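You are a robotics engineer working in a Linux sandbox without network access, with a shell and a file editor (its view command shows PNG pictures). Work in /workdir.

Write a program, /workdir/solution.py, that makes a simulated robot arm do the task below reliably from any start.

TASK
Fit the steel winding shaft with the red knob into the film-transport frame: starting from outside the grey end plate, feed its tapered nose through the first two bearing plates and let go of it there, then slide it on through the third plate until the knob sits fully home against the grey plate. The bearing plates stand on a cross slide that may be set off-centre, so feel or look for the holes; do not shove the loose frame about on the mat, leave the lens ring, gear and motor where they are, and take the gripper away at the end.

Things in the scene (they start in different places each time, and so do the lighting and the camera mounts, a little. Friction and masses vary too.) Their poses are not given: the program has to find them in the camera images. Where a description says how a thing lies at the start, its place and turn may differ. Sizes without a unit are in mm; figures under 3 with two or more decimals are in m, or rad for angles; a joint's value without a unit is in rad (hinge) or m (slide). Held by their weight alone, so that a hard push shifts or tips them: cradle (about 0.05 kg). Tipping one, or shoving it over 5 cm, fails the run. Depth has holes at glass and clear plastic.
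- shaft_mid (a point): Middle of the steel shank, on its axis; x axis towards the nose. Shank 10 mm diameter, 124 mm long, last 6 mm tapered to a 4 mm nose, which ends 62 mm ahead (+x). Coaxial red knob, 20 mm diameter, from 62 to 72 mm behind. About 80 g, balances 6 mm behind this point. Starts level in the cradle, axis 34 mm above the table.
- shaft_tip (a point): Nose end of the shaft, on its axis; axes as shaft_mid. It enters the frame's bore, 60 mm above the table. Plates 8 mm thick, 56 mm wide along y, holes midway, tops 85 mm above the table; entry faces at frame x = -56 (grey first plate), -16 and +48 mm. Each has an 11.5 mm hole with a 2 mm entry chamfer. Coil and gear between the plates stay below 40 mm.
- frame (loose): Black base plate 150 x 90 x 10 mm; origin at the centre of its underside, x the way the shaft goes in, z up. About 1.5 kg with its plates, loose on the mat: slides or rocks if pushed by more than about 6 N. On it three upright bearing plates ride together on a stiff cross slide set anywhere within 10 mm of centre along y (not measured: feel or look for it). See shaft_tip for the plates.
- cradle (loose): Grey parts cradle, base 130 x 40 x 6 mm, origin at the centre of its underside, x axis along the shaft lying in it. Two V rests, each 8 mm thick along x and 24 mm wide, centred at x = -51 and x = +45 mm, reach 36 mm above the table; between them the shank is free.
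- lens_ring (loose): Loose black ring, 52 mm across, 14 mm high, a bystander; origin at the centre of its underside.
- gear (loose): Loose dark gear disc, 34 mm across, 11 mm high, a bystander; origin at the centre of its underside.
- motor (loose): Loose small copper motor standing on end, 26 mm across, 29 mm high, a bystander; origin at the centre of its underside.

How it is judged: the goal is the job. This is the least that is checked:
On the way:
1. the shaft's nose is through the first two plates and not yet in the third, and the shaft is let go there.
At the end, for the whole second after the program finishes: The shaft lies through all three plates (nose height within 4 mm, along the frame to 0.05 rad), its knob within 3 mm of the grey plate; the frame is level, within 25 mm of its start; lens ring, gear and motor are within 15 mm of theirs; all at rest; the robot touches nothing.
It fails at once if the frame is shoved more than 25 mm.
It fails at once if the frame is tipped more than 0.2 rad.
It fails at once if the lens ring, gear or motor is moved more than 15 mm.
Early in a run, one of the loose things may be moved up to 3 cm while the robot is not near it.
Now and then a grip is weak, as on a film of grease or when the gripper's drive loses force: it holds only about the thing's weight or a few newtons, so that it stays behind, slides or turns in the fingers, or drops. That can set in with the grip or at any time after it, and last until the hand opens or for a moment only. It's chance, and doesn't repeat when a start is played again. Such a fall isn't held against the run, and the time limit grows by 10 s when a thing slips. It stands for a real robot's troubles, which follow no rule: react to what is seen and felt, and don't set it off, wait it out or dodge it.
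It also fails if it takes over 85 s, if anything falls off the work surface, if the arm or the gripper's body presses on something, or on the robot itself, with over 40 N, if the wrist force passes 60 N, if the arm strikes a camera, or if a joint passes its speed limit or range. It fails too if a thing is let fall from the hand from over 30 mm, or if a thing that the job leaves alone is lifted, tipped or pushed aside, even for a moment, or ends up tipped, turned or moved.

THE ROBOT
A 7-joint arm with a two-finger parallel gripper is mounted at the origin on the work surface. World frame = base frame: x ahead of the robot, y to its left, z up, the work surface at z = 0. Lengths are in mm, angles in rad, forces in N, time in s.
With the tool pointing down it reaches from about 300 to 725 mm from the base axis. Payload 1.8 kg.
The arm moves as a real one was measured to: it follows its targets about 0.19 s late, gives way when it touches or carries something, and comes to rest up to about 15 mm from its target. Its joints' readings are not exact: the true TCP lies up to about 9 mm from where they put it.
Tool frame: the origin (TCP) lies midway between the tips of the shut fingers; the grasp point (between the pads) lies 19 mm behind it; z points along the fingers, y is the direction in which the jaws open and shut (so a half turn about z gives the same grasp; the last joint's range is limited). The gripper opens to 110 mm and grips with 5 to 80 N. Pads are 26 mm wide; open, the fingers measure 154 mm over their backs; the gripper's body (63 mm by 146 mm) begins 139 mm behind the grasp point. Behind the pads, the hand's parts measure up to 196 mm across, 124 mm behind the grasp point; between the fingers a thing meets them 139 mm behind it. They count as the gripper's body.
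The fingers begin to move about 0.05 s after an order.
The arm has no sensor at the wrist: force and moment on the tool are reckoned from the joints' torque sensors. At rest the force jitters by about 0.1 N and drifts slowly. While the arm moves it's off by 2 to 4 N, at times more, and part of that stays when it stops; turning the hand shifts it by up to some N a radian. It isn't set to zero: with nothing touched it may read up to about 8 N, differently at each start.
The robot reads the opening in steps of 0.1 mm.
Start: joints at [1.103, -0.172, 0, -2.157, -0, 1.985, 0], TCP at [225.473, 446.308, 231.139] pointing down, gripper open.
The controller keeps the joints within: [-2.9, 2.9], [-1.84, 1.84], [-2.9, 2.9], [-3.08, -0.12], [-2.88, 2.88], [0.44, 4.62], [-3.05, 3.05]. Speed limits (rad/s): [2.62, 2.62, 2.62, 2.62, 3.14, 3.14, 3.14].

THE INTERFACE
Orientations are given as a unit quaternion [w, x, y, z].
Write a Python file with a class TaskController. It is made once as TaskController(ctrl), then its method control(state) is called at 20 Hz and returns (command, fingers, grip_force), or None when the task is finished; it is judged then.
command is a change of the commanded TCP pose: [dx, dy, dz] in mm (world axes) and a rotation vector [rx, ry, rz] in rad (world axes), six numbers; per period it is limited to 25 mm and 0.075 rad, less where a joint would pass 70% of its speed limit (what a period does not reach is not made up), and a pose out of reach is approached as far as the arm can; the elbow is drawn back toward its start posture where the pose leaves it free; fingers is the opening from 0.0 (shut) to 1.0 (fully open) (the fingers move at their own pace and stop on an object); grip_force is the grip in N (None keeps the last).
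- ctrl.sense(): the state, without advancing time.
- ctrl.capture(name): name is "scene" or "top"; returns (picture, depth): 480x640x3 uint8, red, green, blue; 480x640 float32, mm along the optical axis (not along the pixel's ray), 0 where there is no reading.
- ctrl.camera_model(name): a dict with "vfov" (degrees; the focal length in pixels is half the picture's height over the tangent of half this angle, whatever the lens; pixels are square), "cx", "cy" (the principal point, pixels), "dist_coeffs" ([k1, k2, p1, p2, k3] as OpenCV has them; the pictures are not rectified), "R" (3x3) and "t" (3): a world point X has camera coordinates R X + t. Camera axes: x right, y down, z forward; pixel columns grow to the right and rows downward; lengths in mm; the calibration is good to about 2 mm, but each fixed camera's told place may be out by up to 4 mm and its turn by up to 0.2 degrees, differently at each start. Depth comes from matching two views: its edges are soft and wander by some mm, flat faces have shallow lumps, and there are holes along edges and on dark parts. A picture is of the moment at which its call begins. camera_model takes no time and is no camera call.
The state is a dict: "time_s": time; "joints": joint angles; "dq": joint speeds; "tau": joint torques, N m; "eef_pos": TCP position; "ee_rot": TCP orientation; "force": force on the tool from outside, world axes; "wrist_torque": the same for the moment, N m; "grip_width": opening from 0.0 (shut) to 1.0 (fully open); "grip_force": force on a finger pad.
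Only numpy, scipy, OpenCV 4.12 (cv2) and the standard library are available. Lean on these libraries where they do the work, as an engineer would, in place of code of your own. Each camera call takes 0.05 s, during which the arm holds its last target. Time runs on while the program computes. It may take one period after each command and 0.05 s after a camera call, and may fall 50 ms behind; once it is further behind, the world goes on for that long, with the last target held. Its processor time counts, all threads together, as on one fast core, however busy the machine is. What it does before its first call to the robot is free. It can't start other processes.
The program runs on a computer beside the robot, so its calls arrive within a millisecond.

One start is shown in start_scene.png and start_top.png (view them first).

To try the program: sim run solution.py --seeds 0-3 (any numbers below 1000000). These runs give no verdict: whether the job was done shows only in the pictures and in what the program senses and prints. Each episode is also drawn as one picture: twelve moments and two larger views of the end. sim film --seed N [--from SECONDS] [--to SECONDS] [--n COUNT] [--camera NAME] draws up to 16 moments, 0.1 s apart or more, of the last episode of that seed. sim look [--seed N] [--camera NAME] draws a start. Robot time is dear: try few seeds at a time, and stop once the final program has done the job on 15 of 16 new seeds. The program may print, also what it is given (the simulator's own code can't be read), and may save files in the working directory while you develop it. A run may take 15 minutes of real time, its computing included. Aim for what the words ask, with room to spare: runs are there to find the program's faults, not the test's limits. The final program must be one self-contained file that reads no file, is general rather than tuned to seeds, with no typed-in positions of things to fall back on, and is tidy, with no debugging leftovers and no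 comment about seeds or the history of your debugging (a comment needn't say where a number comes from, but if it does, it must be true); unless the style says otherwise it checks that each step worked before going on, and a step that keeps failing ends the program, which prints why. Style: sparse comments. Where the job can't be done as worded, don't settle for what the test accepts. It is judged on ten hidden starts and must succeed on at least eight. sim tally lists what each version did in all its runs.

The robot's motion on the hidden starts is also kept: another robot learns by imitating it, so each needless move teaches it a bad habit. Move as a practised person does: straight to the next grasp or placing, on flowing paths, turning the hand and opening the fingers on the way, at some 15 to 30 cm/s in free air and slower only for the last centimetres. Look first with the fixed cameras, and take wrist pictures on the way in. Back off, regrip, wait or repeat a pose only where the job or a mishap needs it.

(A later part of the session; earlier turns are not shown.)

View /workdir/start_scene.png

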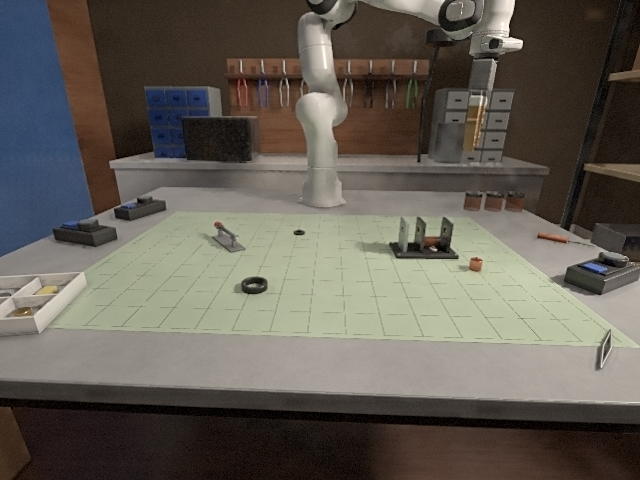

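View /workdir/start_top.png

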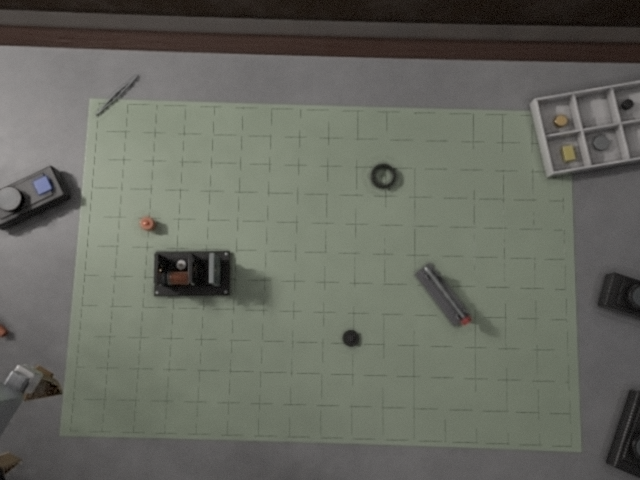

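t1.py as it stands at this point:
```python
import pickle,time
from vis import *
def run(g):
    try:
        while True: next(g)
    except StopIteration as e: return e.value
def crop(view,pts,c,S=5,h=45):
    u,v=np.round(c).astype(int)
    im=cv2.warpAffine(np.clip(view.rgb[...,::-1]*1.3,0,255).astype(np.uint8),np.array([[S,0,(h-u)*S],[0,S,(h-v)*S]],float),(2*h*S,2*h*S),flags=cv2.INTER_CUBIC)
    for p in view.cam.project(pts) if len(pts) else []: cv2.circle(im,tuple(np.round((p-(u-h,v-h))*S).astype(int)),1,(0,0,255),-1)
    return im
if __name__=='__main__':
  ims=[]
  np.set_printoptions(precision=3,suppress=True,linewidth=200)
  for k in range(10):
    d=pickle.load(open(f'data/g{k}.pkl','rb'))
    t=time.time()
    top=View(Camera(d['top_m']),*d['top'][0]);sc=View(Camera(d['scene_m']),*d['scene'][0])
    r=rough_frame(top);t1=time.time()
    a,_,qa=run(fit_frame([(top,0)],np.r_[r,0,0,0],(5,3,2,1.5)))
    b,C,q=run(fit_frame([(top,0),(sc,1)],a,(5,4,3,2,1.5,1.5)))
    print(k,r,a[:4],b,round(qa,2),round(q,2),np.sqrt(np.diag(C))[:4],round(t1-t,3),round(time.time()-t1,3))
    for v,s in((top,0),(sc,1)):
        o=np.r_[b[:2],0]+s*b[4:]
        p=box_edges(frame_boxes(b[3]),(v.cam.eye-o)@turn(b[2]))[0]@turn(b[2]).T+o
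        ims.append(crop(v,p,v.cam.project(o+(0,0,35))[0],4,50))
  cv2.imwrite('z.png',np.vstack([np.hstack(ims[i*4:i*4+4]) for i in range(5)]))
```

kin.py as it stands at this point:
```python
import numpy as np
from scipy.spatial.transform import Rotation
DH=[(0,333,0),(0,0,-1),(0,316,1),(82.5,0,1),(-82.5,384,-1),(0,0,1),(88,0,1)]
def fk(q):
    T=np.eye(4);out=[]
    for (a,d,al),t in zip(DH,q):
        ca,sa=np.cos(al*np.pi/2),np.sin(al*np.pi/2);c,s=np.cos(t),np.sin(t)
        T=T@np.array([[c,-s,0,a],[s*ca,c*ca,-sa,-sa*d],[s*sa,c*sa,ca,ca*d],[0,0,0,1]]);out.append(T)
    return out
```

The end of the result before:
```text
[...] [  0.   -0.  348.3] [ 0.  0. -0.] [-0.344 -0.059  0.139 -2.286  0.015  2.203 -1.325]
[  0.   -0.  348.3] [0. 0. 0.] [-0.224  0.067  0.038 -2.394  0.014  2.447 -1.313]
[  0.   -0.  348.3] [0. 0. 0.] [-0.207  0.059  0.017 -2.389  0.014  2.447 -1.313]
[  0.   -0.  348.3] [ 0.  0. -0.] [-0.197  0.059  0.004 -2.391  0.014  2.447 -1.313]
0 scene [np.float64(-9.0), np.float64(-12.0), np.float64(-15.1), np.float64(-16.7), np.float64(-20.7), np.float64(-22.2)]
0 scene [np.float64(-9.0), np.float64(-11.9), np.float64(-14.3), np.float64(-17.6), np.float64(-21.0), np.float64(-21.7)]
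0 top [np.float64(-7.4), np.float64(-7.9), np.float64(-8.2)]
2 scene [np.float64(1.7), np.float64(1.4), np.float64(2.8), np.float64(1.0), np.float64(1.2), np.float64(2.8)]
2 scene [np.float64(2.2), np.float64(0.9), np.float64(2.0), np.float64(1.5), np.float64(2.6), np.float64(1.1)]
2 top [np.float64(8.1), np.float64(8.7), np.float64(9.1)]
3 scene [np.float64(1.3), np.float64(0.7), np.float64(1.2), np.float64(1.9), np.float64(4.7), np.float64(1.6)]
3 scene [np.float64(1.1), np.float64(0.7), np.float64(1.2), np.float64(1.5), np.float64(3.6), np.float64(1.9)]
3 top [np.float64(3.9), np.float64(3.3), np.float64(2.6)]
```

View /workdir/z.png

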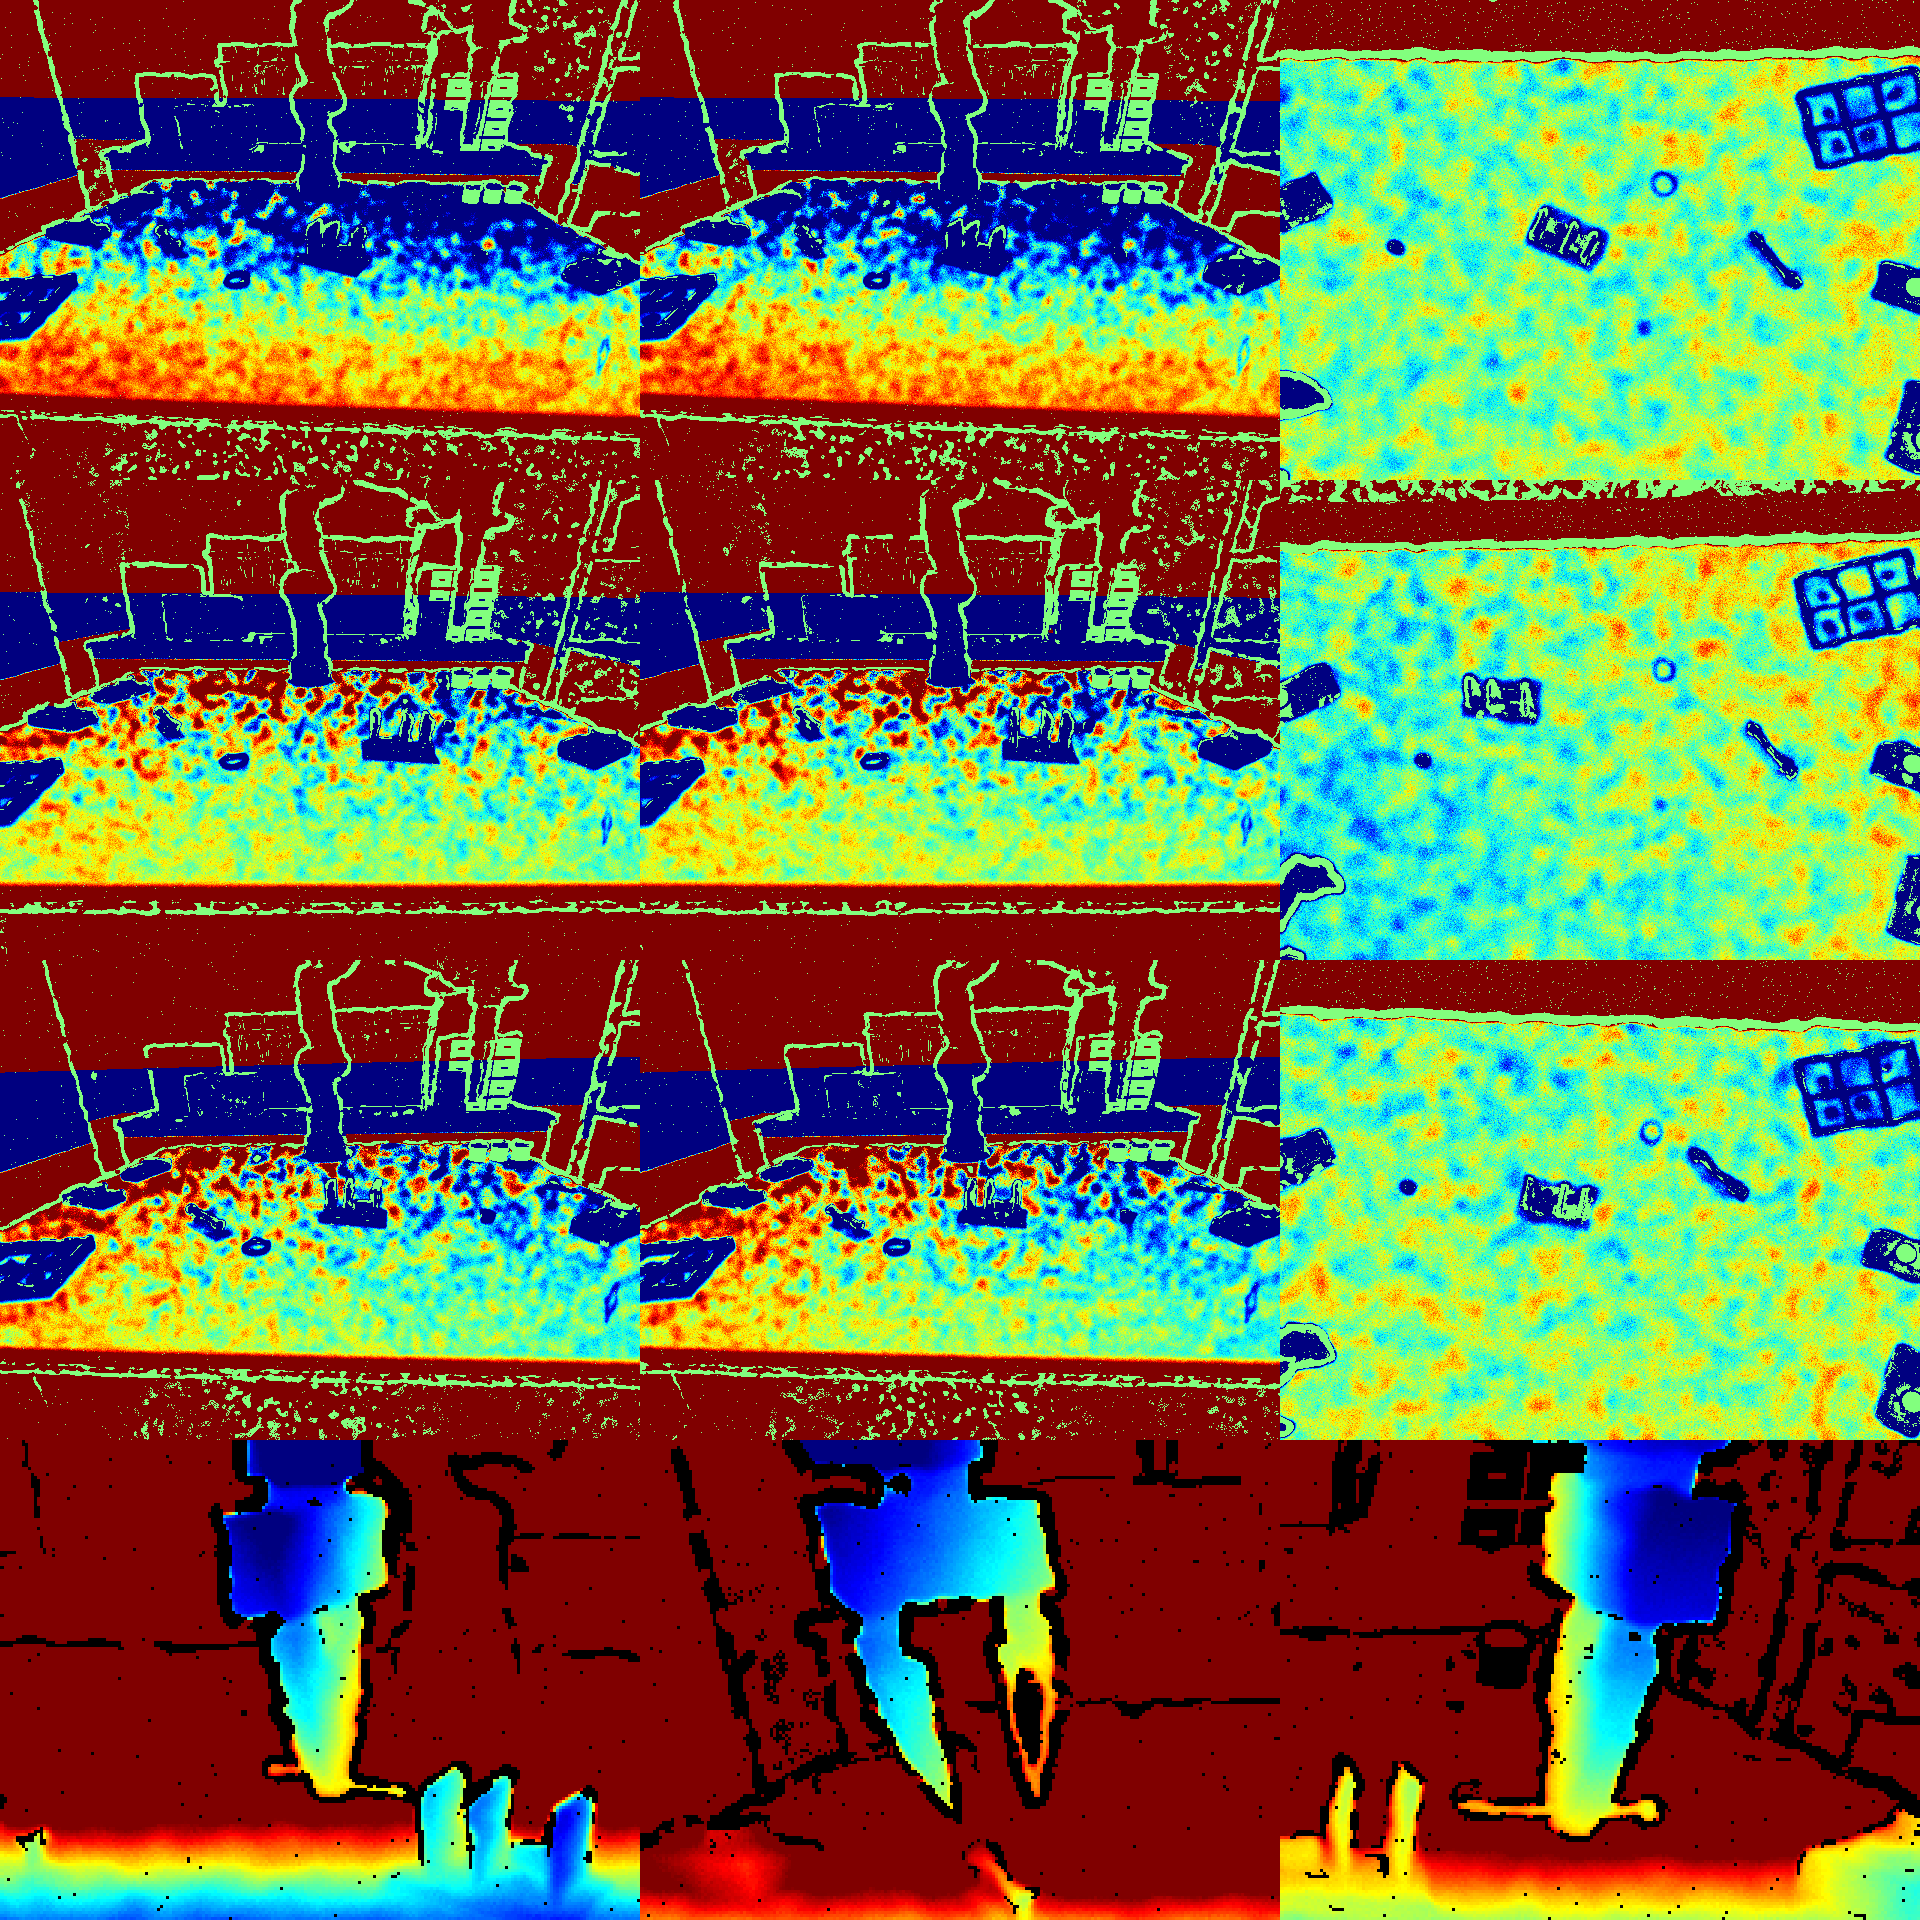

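```bash
cd /workdir; cat > t5.py <<'E'
from t1 import *
from kin import *
ims=[]
def rect(k,tg,ax,off):
  d=pickle.load(open(f'data/e{k}.pkl','rb'))
  for tag,n,st,p in d['pics']:
    if tag==tg and n=='scene':
        v=View(Camera(d['m'][n]),*p);R=Rotation.from_quat(st['ee_rot'],scalar_first=True).as_matrix()
        e=(v.cam.eye-st['eef_pos'])@R
        a,z=np.meshgrid(np.arange(-110,110,1/3),np.arange(-300,20,1/3));P=np.zeros(a.shape+(3,));P[...,2]=z;P[...,1-ax]=a;P[...,ax]=off*np.sign(e[ax])
        im=np.clip(v.sample(v.rgb,v.cam.project(P.reshape(-1,3)@R.T+st['eef_pos']).reshape(a.shape+(2,)))*1.3,0,255).astype(np.uint8)[...,::-1].copy()
        for g in range(-100,101,20):
            for h in range(-300,21,20): cv2.circle(im,((g+110)*3,(h+300)*3),2 if g*h else 3,(255,255,0) if g%100 or h%100 else (0,0,255),-1)
        print(k,tg,e.round(),st['grip_width']*110);ims.append(im)
rect(1,'hover2',0,13);rect(1,'shut',0,13);rect(0,'hover',0,13);rect(1,'hover2',0,31.5);rect(1,'pre',1,30);rect(1,'mid',0,13)
cv2.imwrite('z.png',np.vstack([np.hstack(ims[:3]),np.hstack(ims[3:])]))
ims=[]
for k in(0,1):
  d=pickle.load(open(f'data/e{k}.pkl','rb'))
  for tag,n,st,p in d['pics']:
    if n=='top' and tag in('mid','hover2','pre','lift'):
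        v=View(Camera(d['m'][n]),*p);T=fk(st['joints'])[-1]
        a=np.linspace(0,2*np.pi,40);P=np.c_[36*np.cos(a),36*np.sin(a),0*a-82]@T[:3,:3].T+T[:3,3]
        ims.append(crop(v,P,v.cam.project(P).mean(0),4,55))
cv2.imwrite('z1.png',np.vstack([np.hstack(ims[:4]),np.hstack(ims[4:])]))
E
python3 t5.py
```

View /workdir/z.png

View /workdir/z1.png

```text
1 hover2 [ 824.  235. -213.] 54.97411764705882
1 shut [ 823.  234. -289.] 6.7294117647058815
0 hover [ 808.  237. -252.] 109.94823529411764
1 hover2 [ 824.  235. -213.] 54.97411764705882
1 pre [ 306. -659. -261.] 6.7294117647058815
1 mid [ 517.  623. -118.] 109.94823529411764
```

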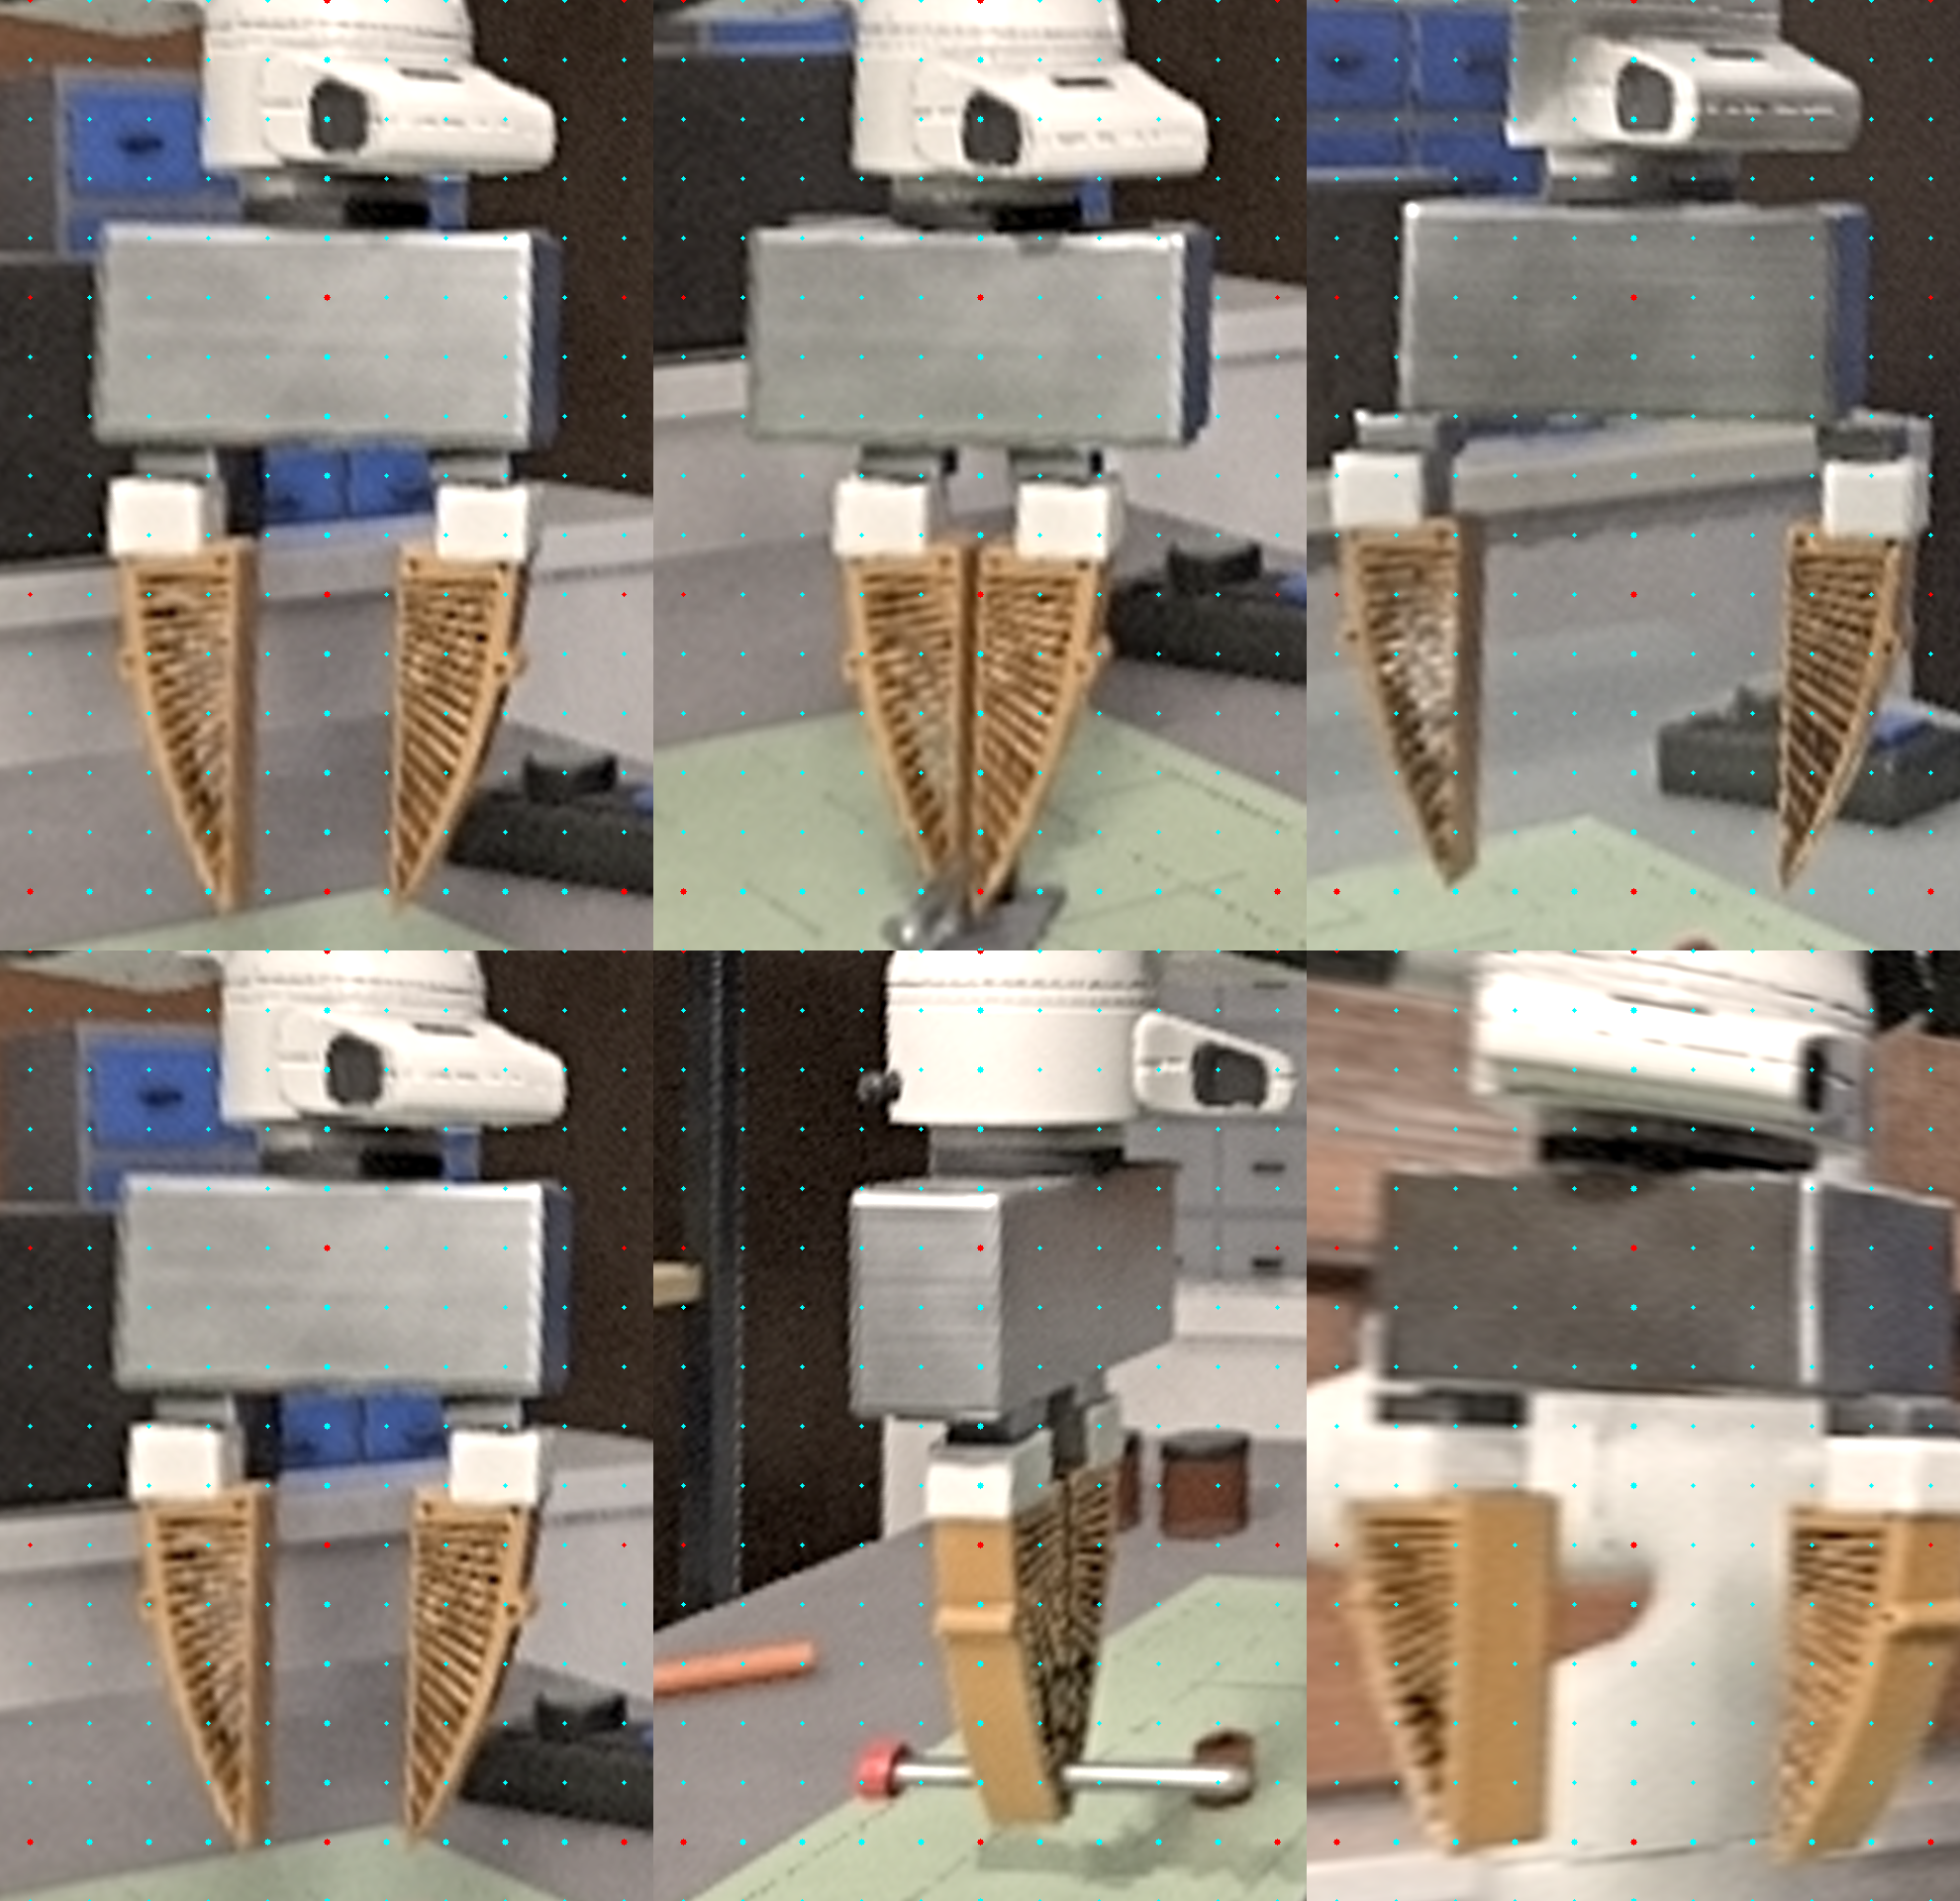

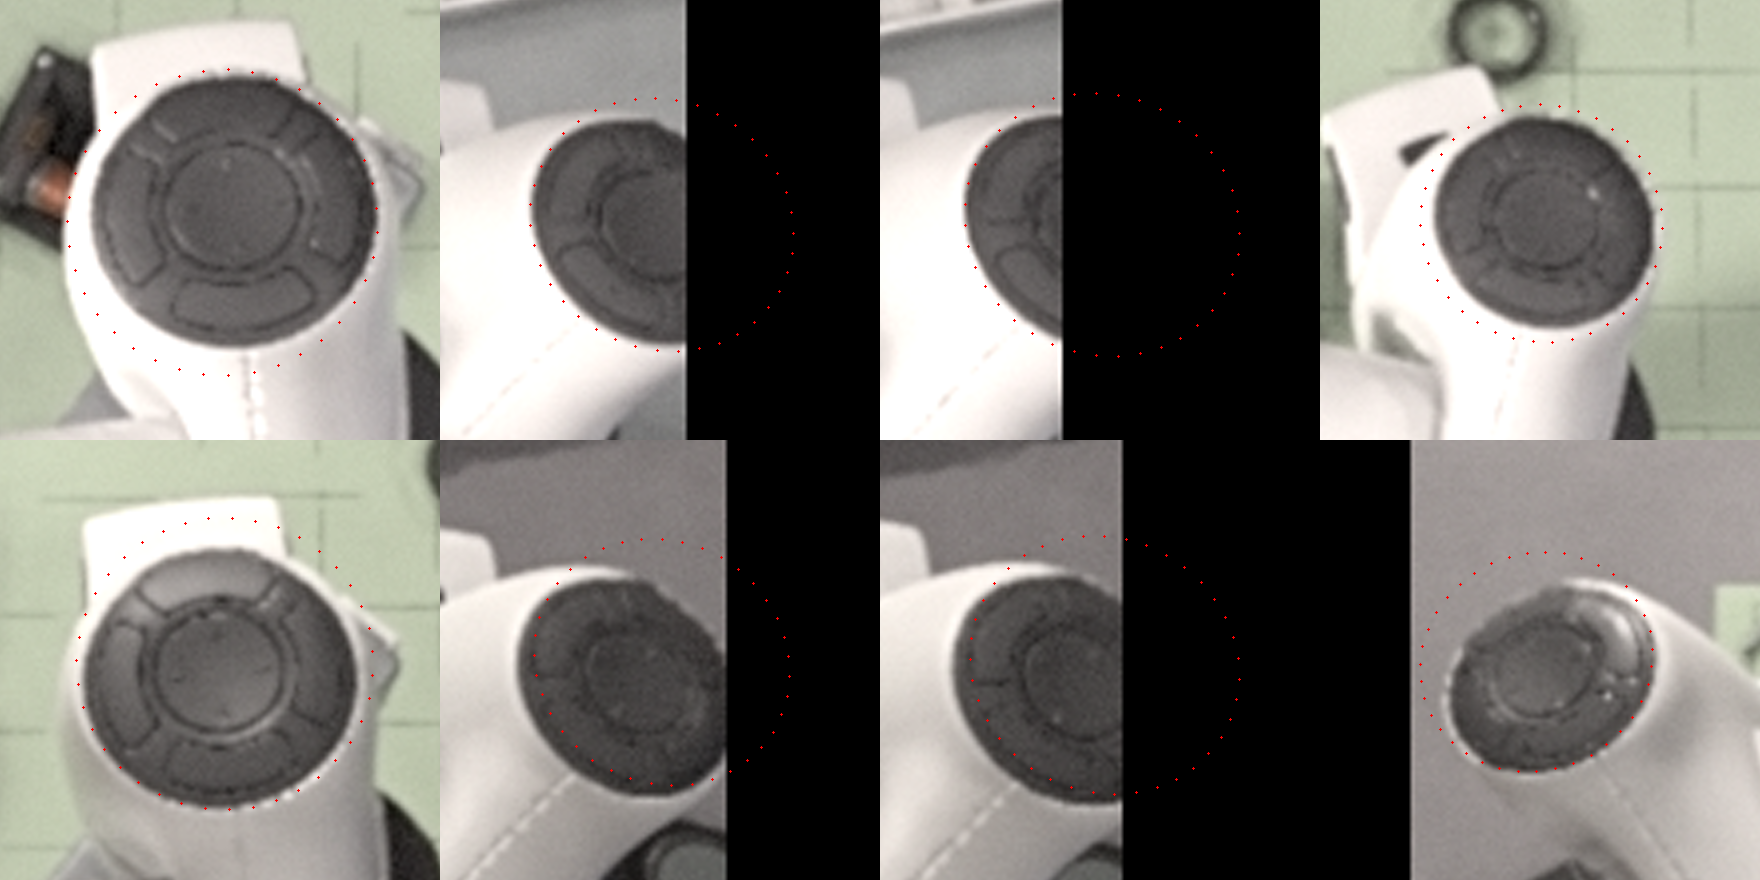

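```bash
cd /workdir; cat >> kin.py <<'E'
def tcp(q):
    F=fk(q);T=F[-1];p=T[:3,3]+348.3*T[:3,2]
    J=np.array([np.r_[np.cross(f[:3,2],p-f[:3,3]),f[:3,2]] for f in F]).T
    return p,Rotation.from_matrix(T[:3,:3]),J
Q0=np.array([1.103, -0.172, 0, -2.157, -0, 1.985, 0])
E
cat > plot.py <<'E'
import cv2,numpy as np
def plot(panels,name='z.png',W=1800,H=220,cols=1):
    out=[];C=[(0,0,220),(0,150,0),(220,0,0),(0,0,0),(200,0,200),(0,160,200),(160,160,0)]
    for title,x,Y,*rest in panels:
        Y=np.array(Y,float).reshape(len(x),-1);x=np.array(x);im=np.full((H,W//cols,3),255,np.uint8);w=W//cols
        lo,hi=rest[0] if rest and rest[0] else (np.nanmin(Y),np.nanmax(Y)+1e-9)
        X=lambda a:(a-x.min())/(x.max()-x.min())*(w-60)+55;V=lambda a:H-15-(a-lo)/(hi-lo)*(H-30)
        for g in np.linspace(lo,hi,5): cv2.line(im,(55,int(V(g))),(w,int(V(g))),(215,)*3);cv2.putText(im,'%.3g'%g,(0,int(V(g))+4),0,.45,0)
        for g in (np.arange(np.ceil(x.min()),x.max()) if np.ptp(x)>3 else np.linspace(x.min(),x.max(),5)): cv2.line(im,(int(X(g)),0),(int(X(g)),H),(225,)*3);cv2.putText(im,'%.3g'%g,(int(X(g)),H-2),0,.4,0)
        for i in range(Y.shape[1]):
            P=np.c_[X(x),V(np.clip(np.nan_to_num(Y[:,i]),lo,hi))].astype(np.int32)
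            if len(rest)>1:
                for p in P: cv2.circle(im,tuple(map(int,p)),1,C[i%7])
            else: cv2.polylines(im,[P],False,C[i%7],1,cv2.LINE_AA)
        cv2.putText(im,title,(60,14),0,.55,0);out.append(im)
    out+=[out[0]*0]*(-len(out)%cols)
    cv2.imwrite(name,np.vstack([np.hstack(out[i:i+cols]) for i in range(0,len(out),cols)]))
E
cat > t6.py <<'E'
import pickle
from kin import *
from plot import *
np.set_printoptions(precision=4,suppress=True,linewidth=200)
def cmdq(d,k):
    q=d['log'][0][0]['joints'].copy();out=[]
    for st,p,quat,*_ in d['log']:
        R=Rotation.from_quat(quat)
        for it in range(3):
            pp,RR,J=tcp(q);P=np.linalg.pinv(J)
            q=q+P@np.r_[p-pp,(R*RR.inv()).as_rotvec()]+(k*(np.eye(7)-P@J)@(Q0-q) if it==0 else 0)
        out.append(q)
    return np.array(out)
if __name__=='__main__':
  pan=[]
  for e in(0,1):
    d=pickle.load(open(f'data/e{e}.pkl','rb'));Q=np.array([l[0]['joints'] for l in d['log']]);V=np.array([l[0]['dq'] for l in d['log']]);t=np.array([l[0]['time_s'] for l in d['log']])
    pan.append(('q',t,Q-Q0))
    for k in (.02,.05):
        C=cmdq(d,k);pan.append(('qc',t,C-Q0))
  plot(pan,H=300)
E
python3 t6.py
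```

View /workdir/z.png

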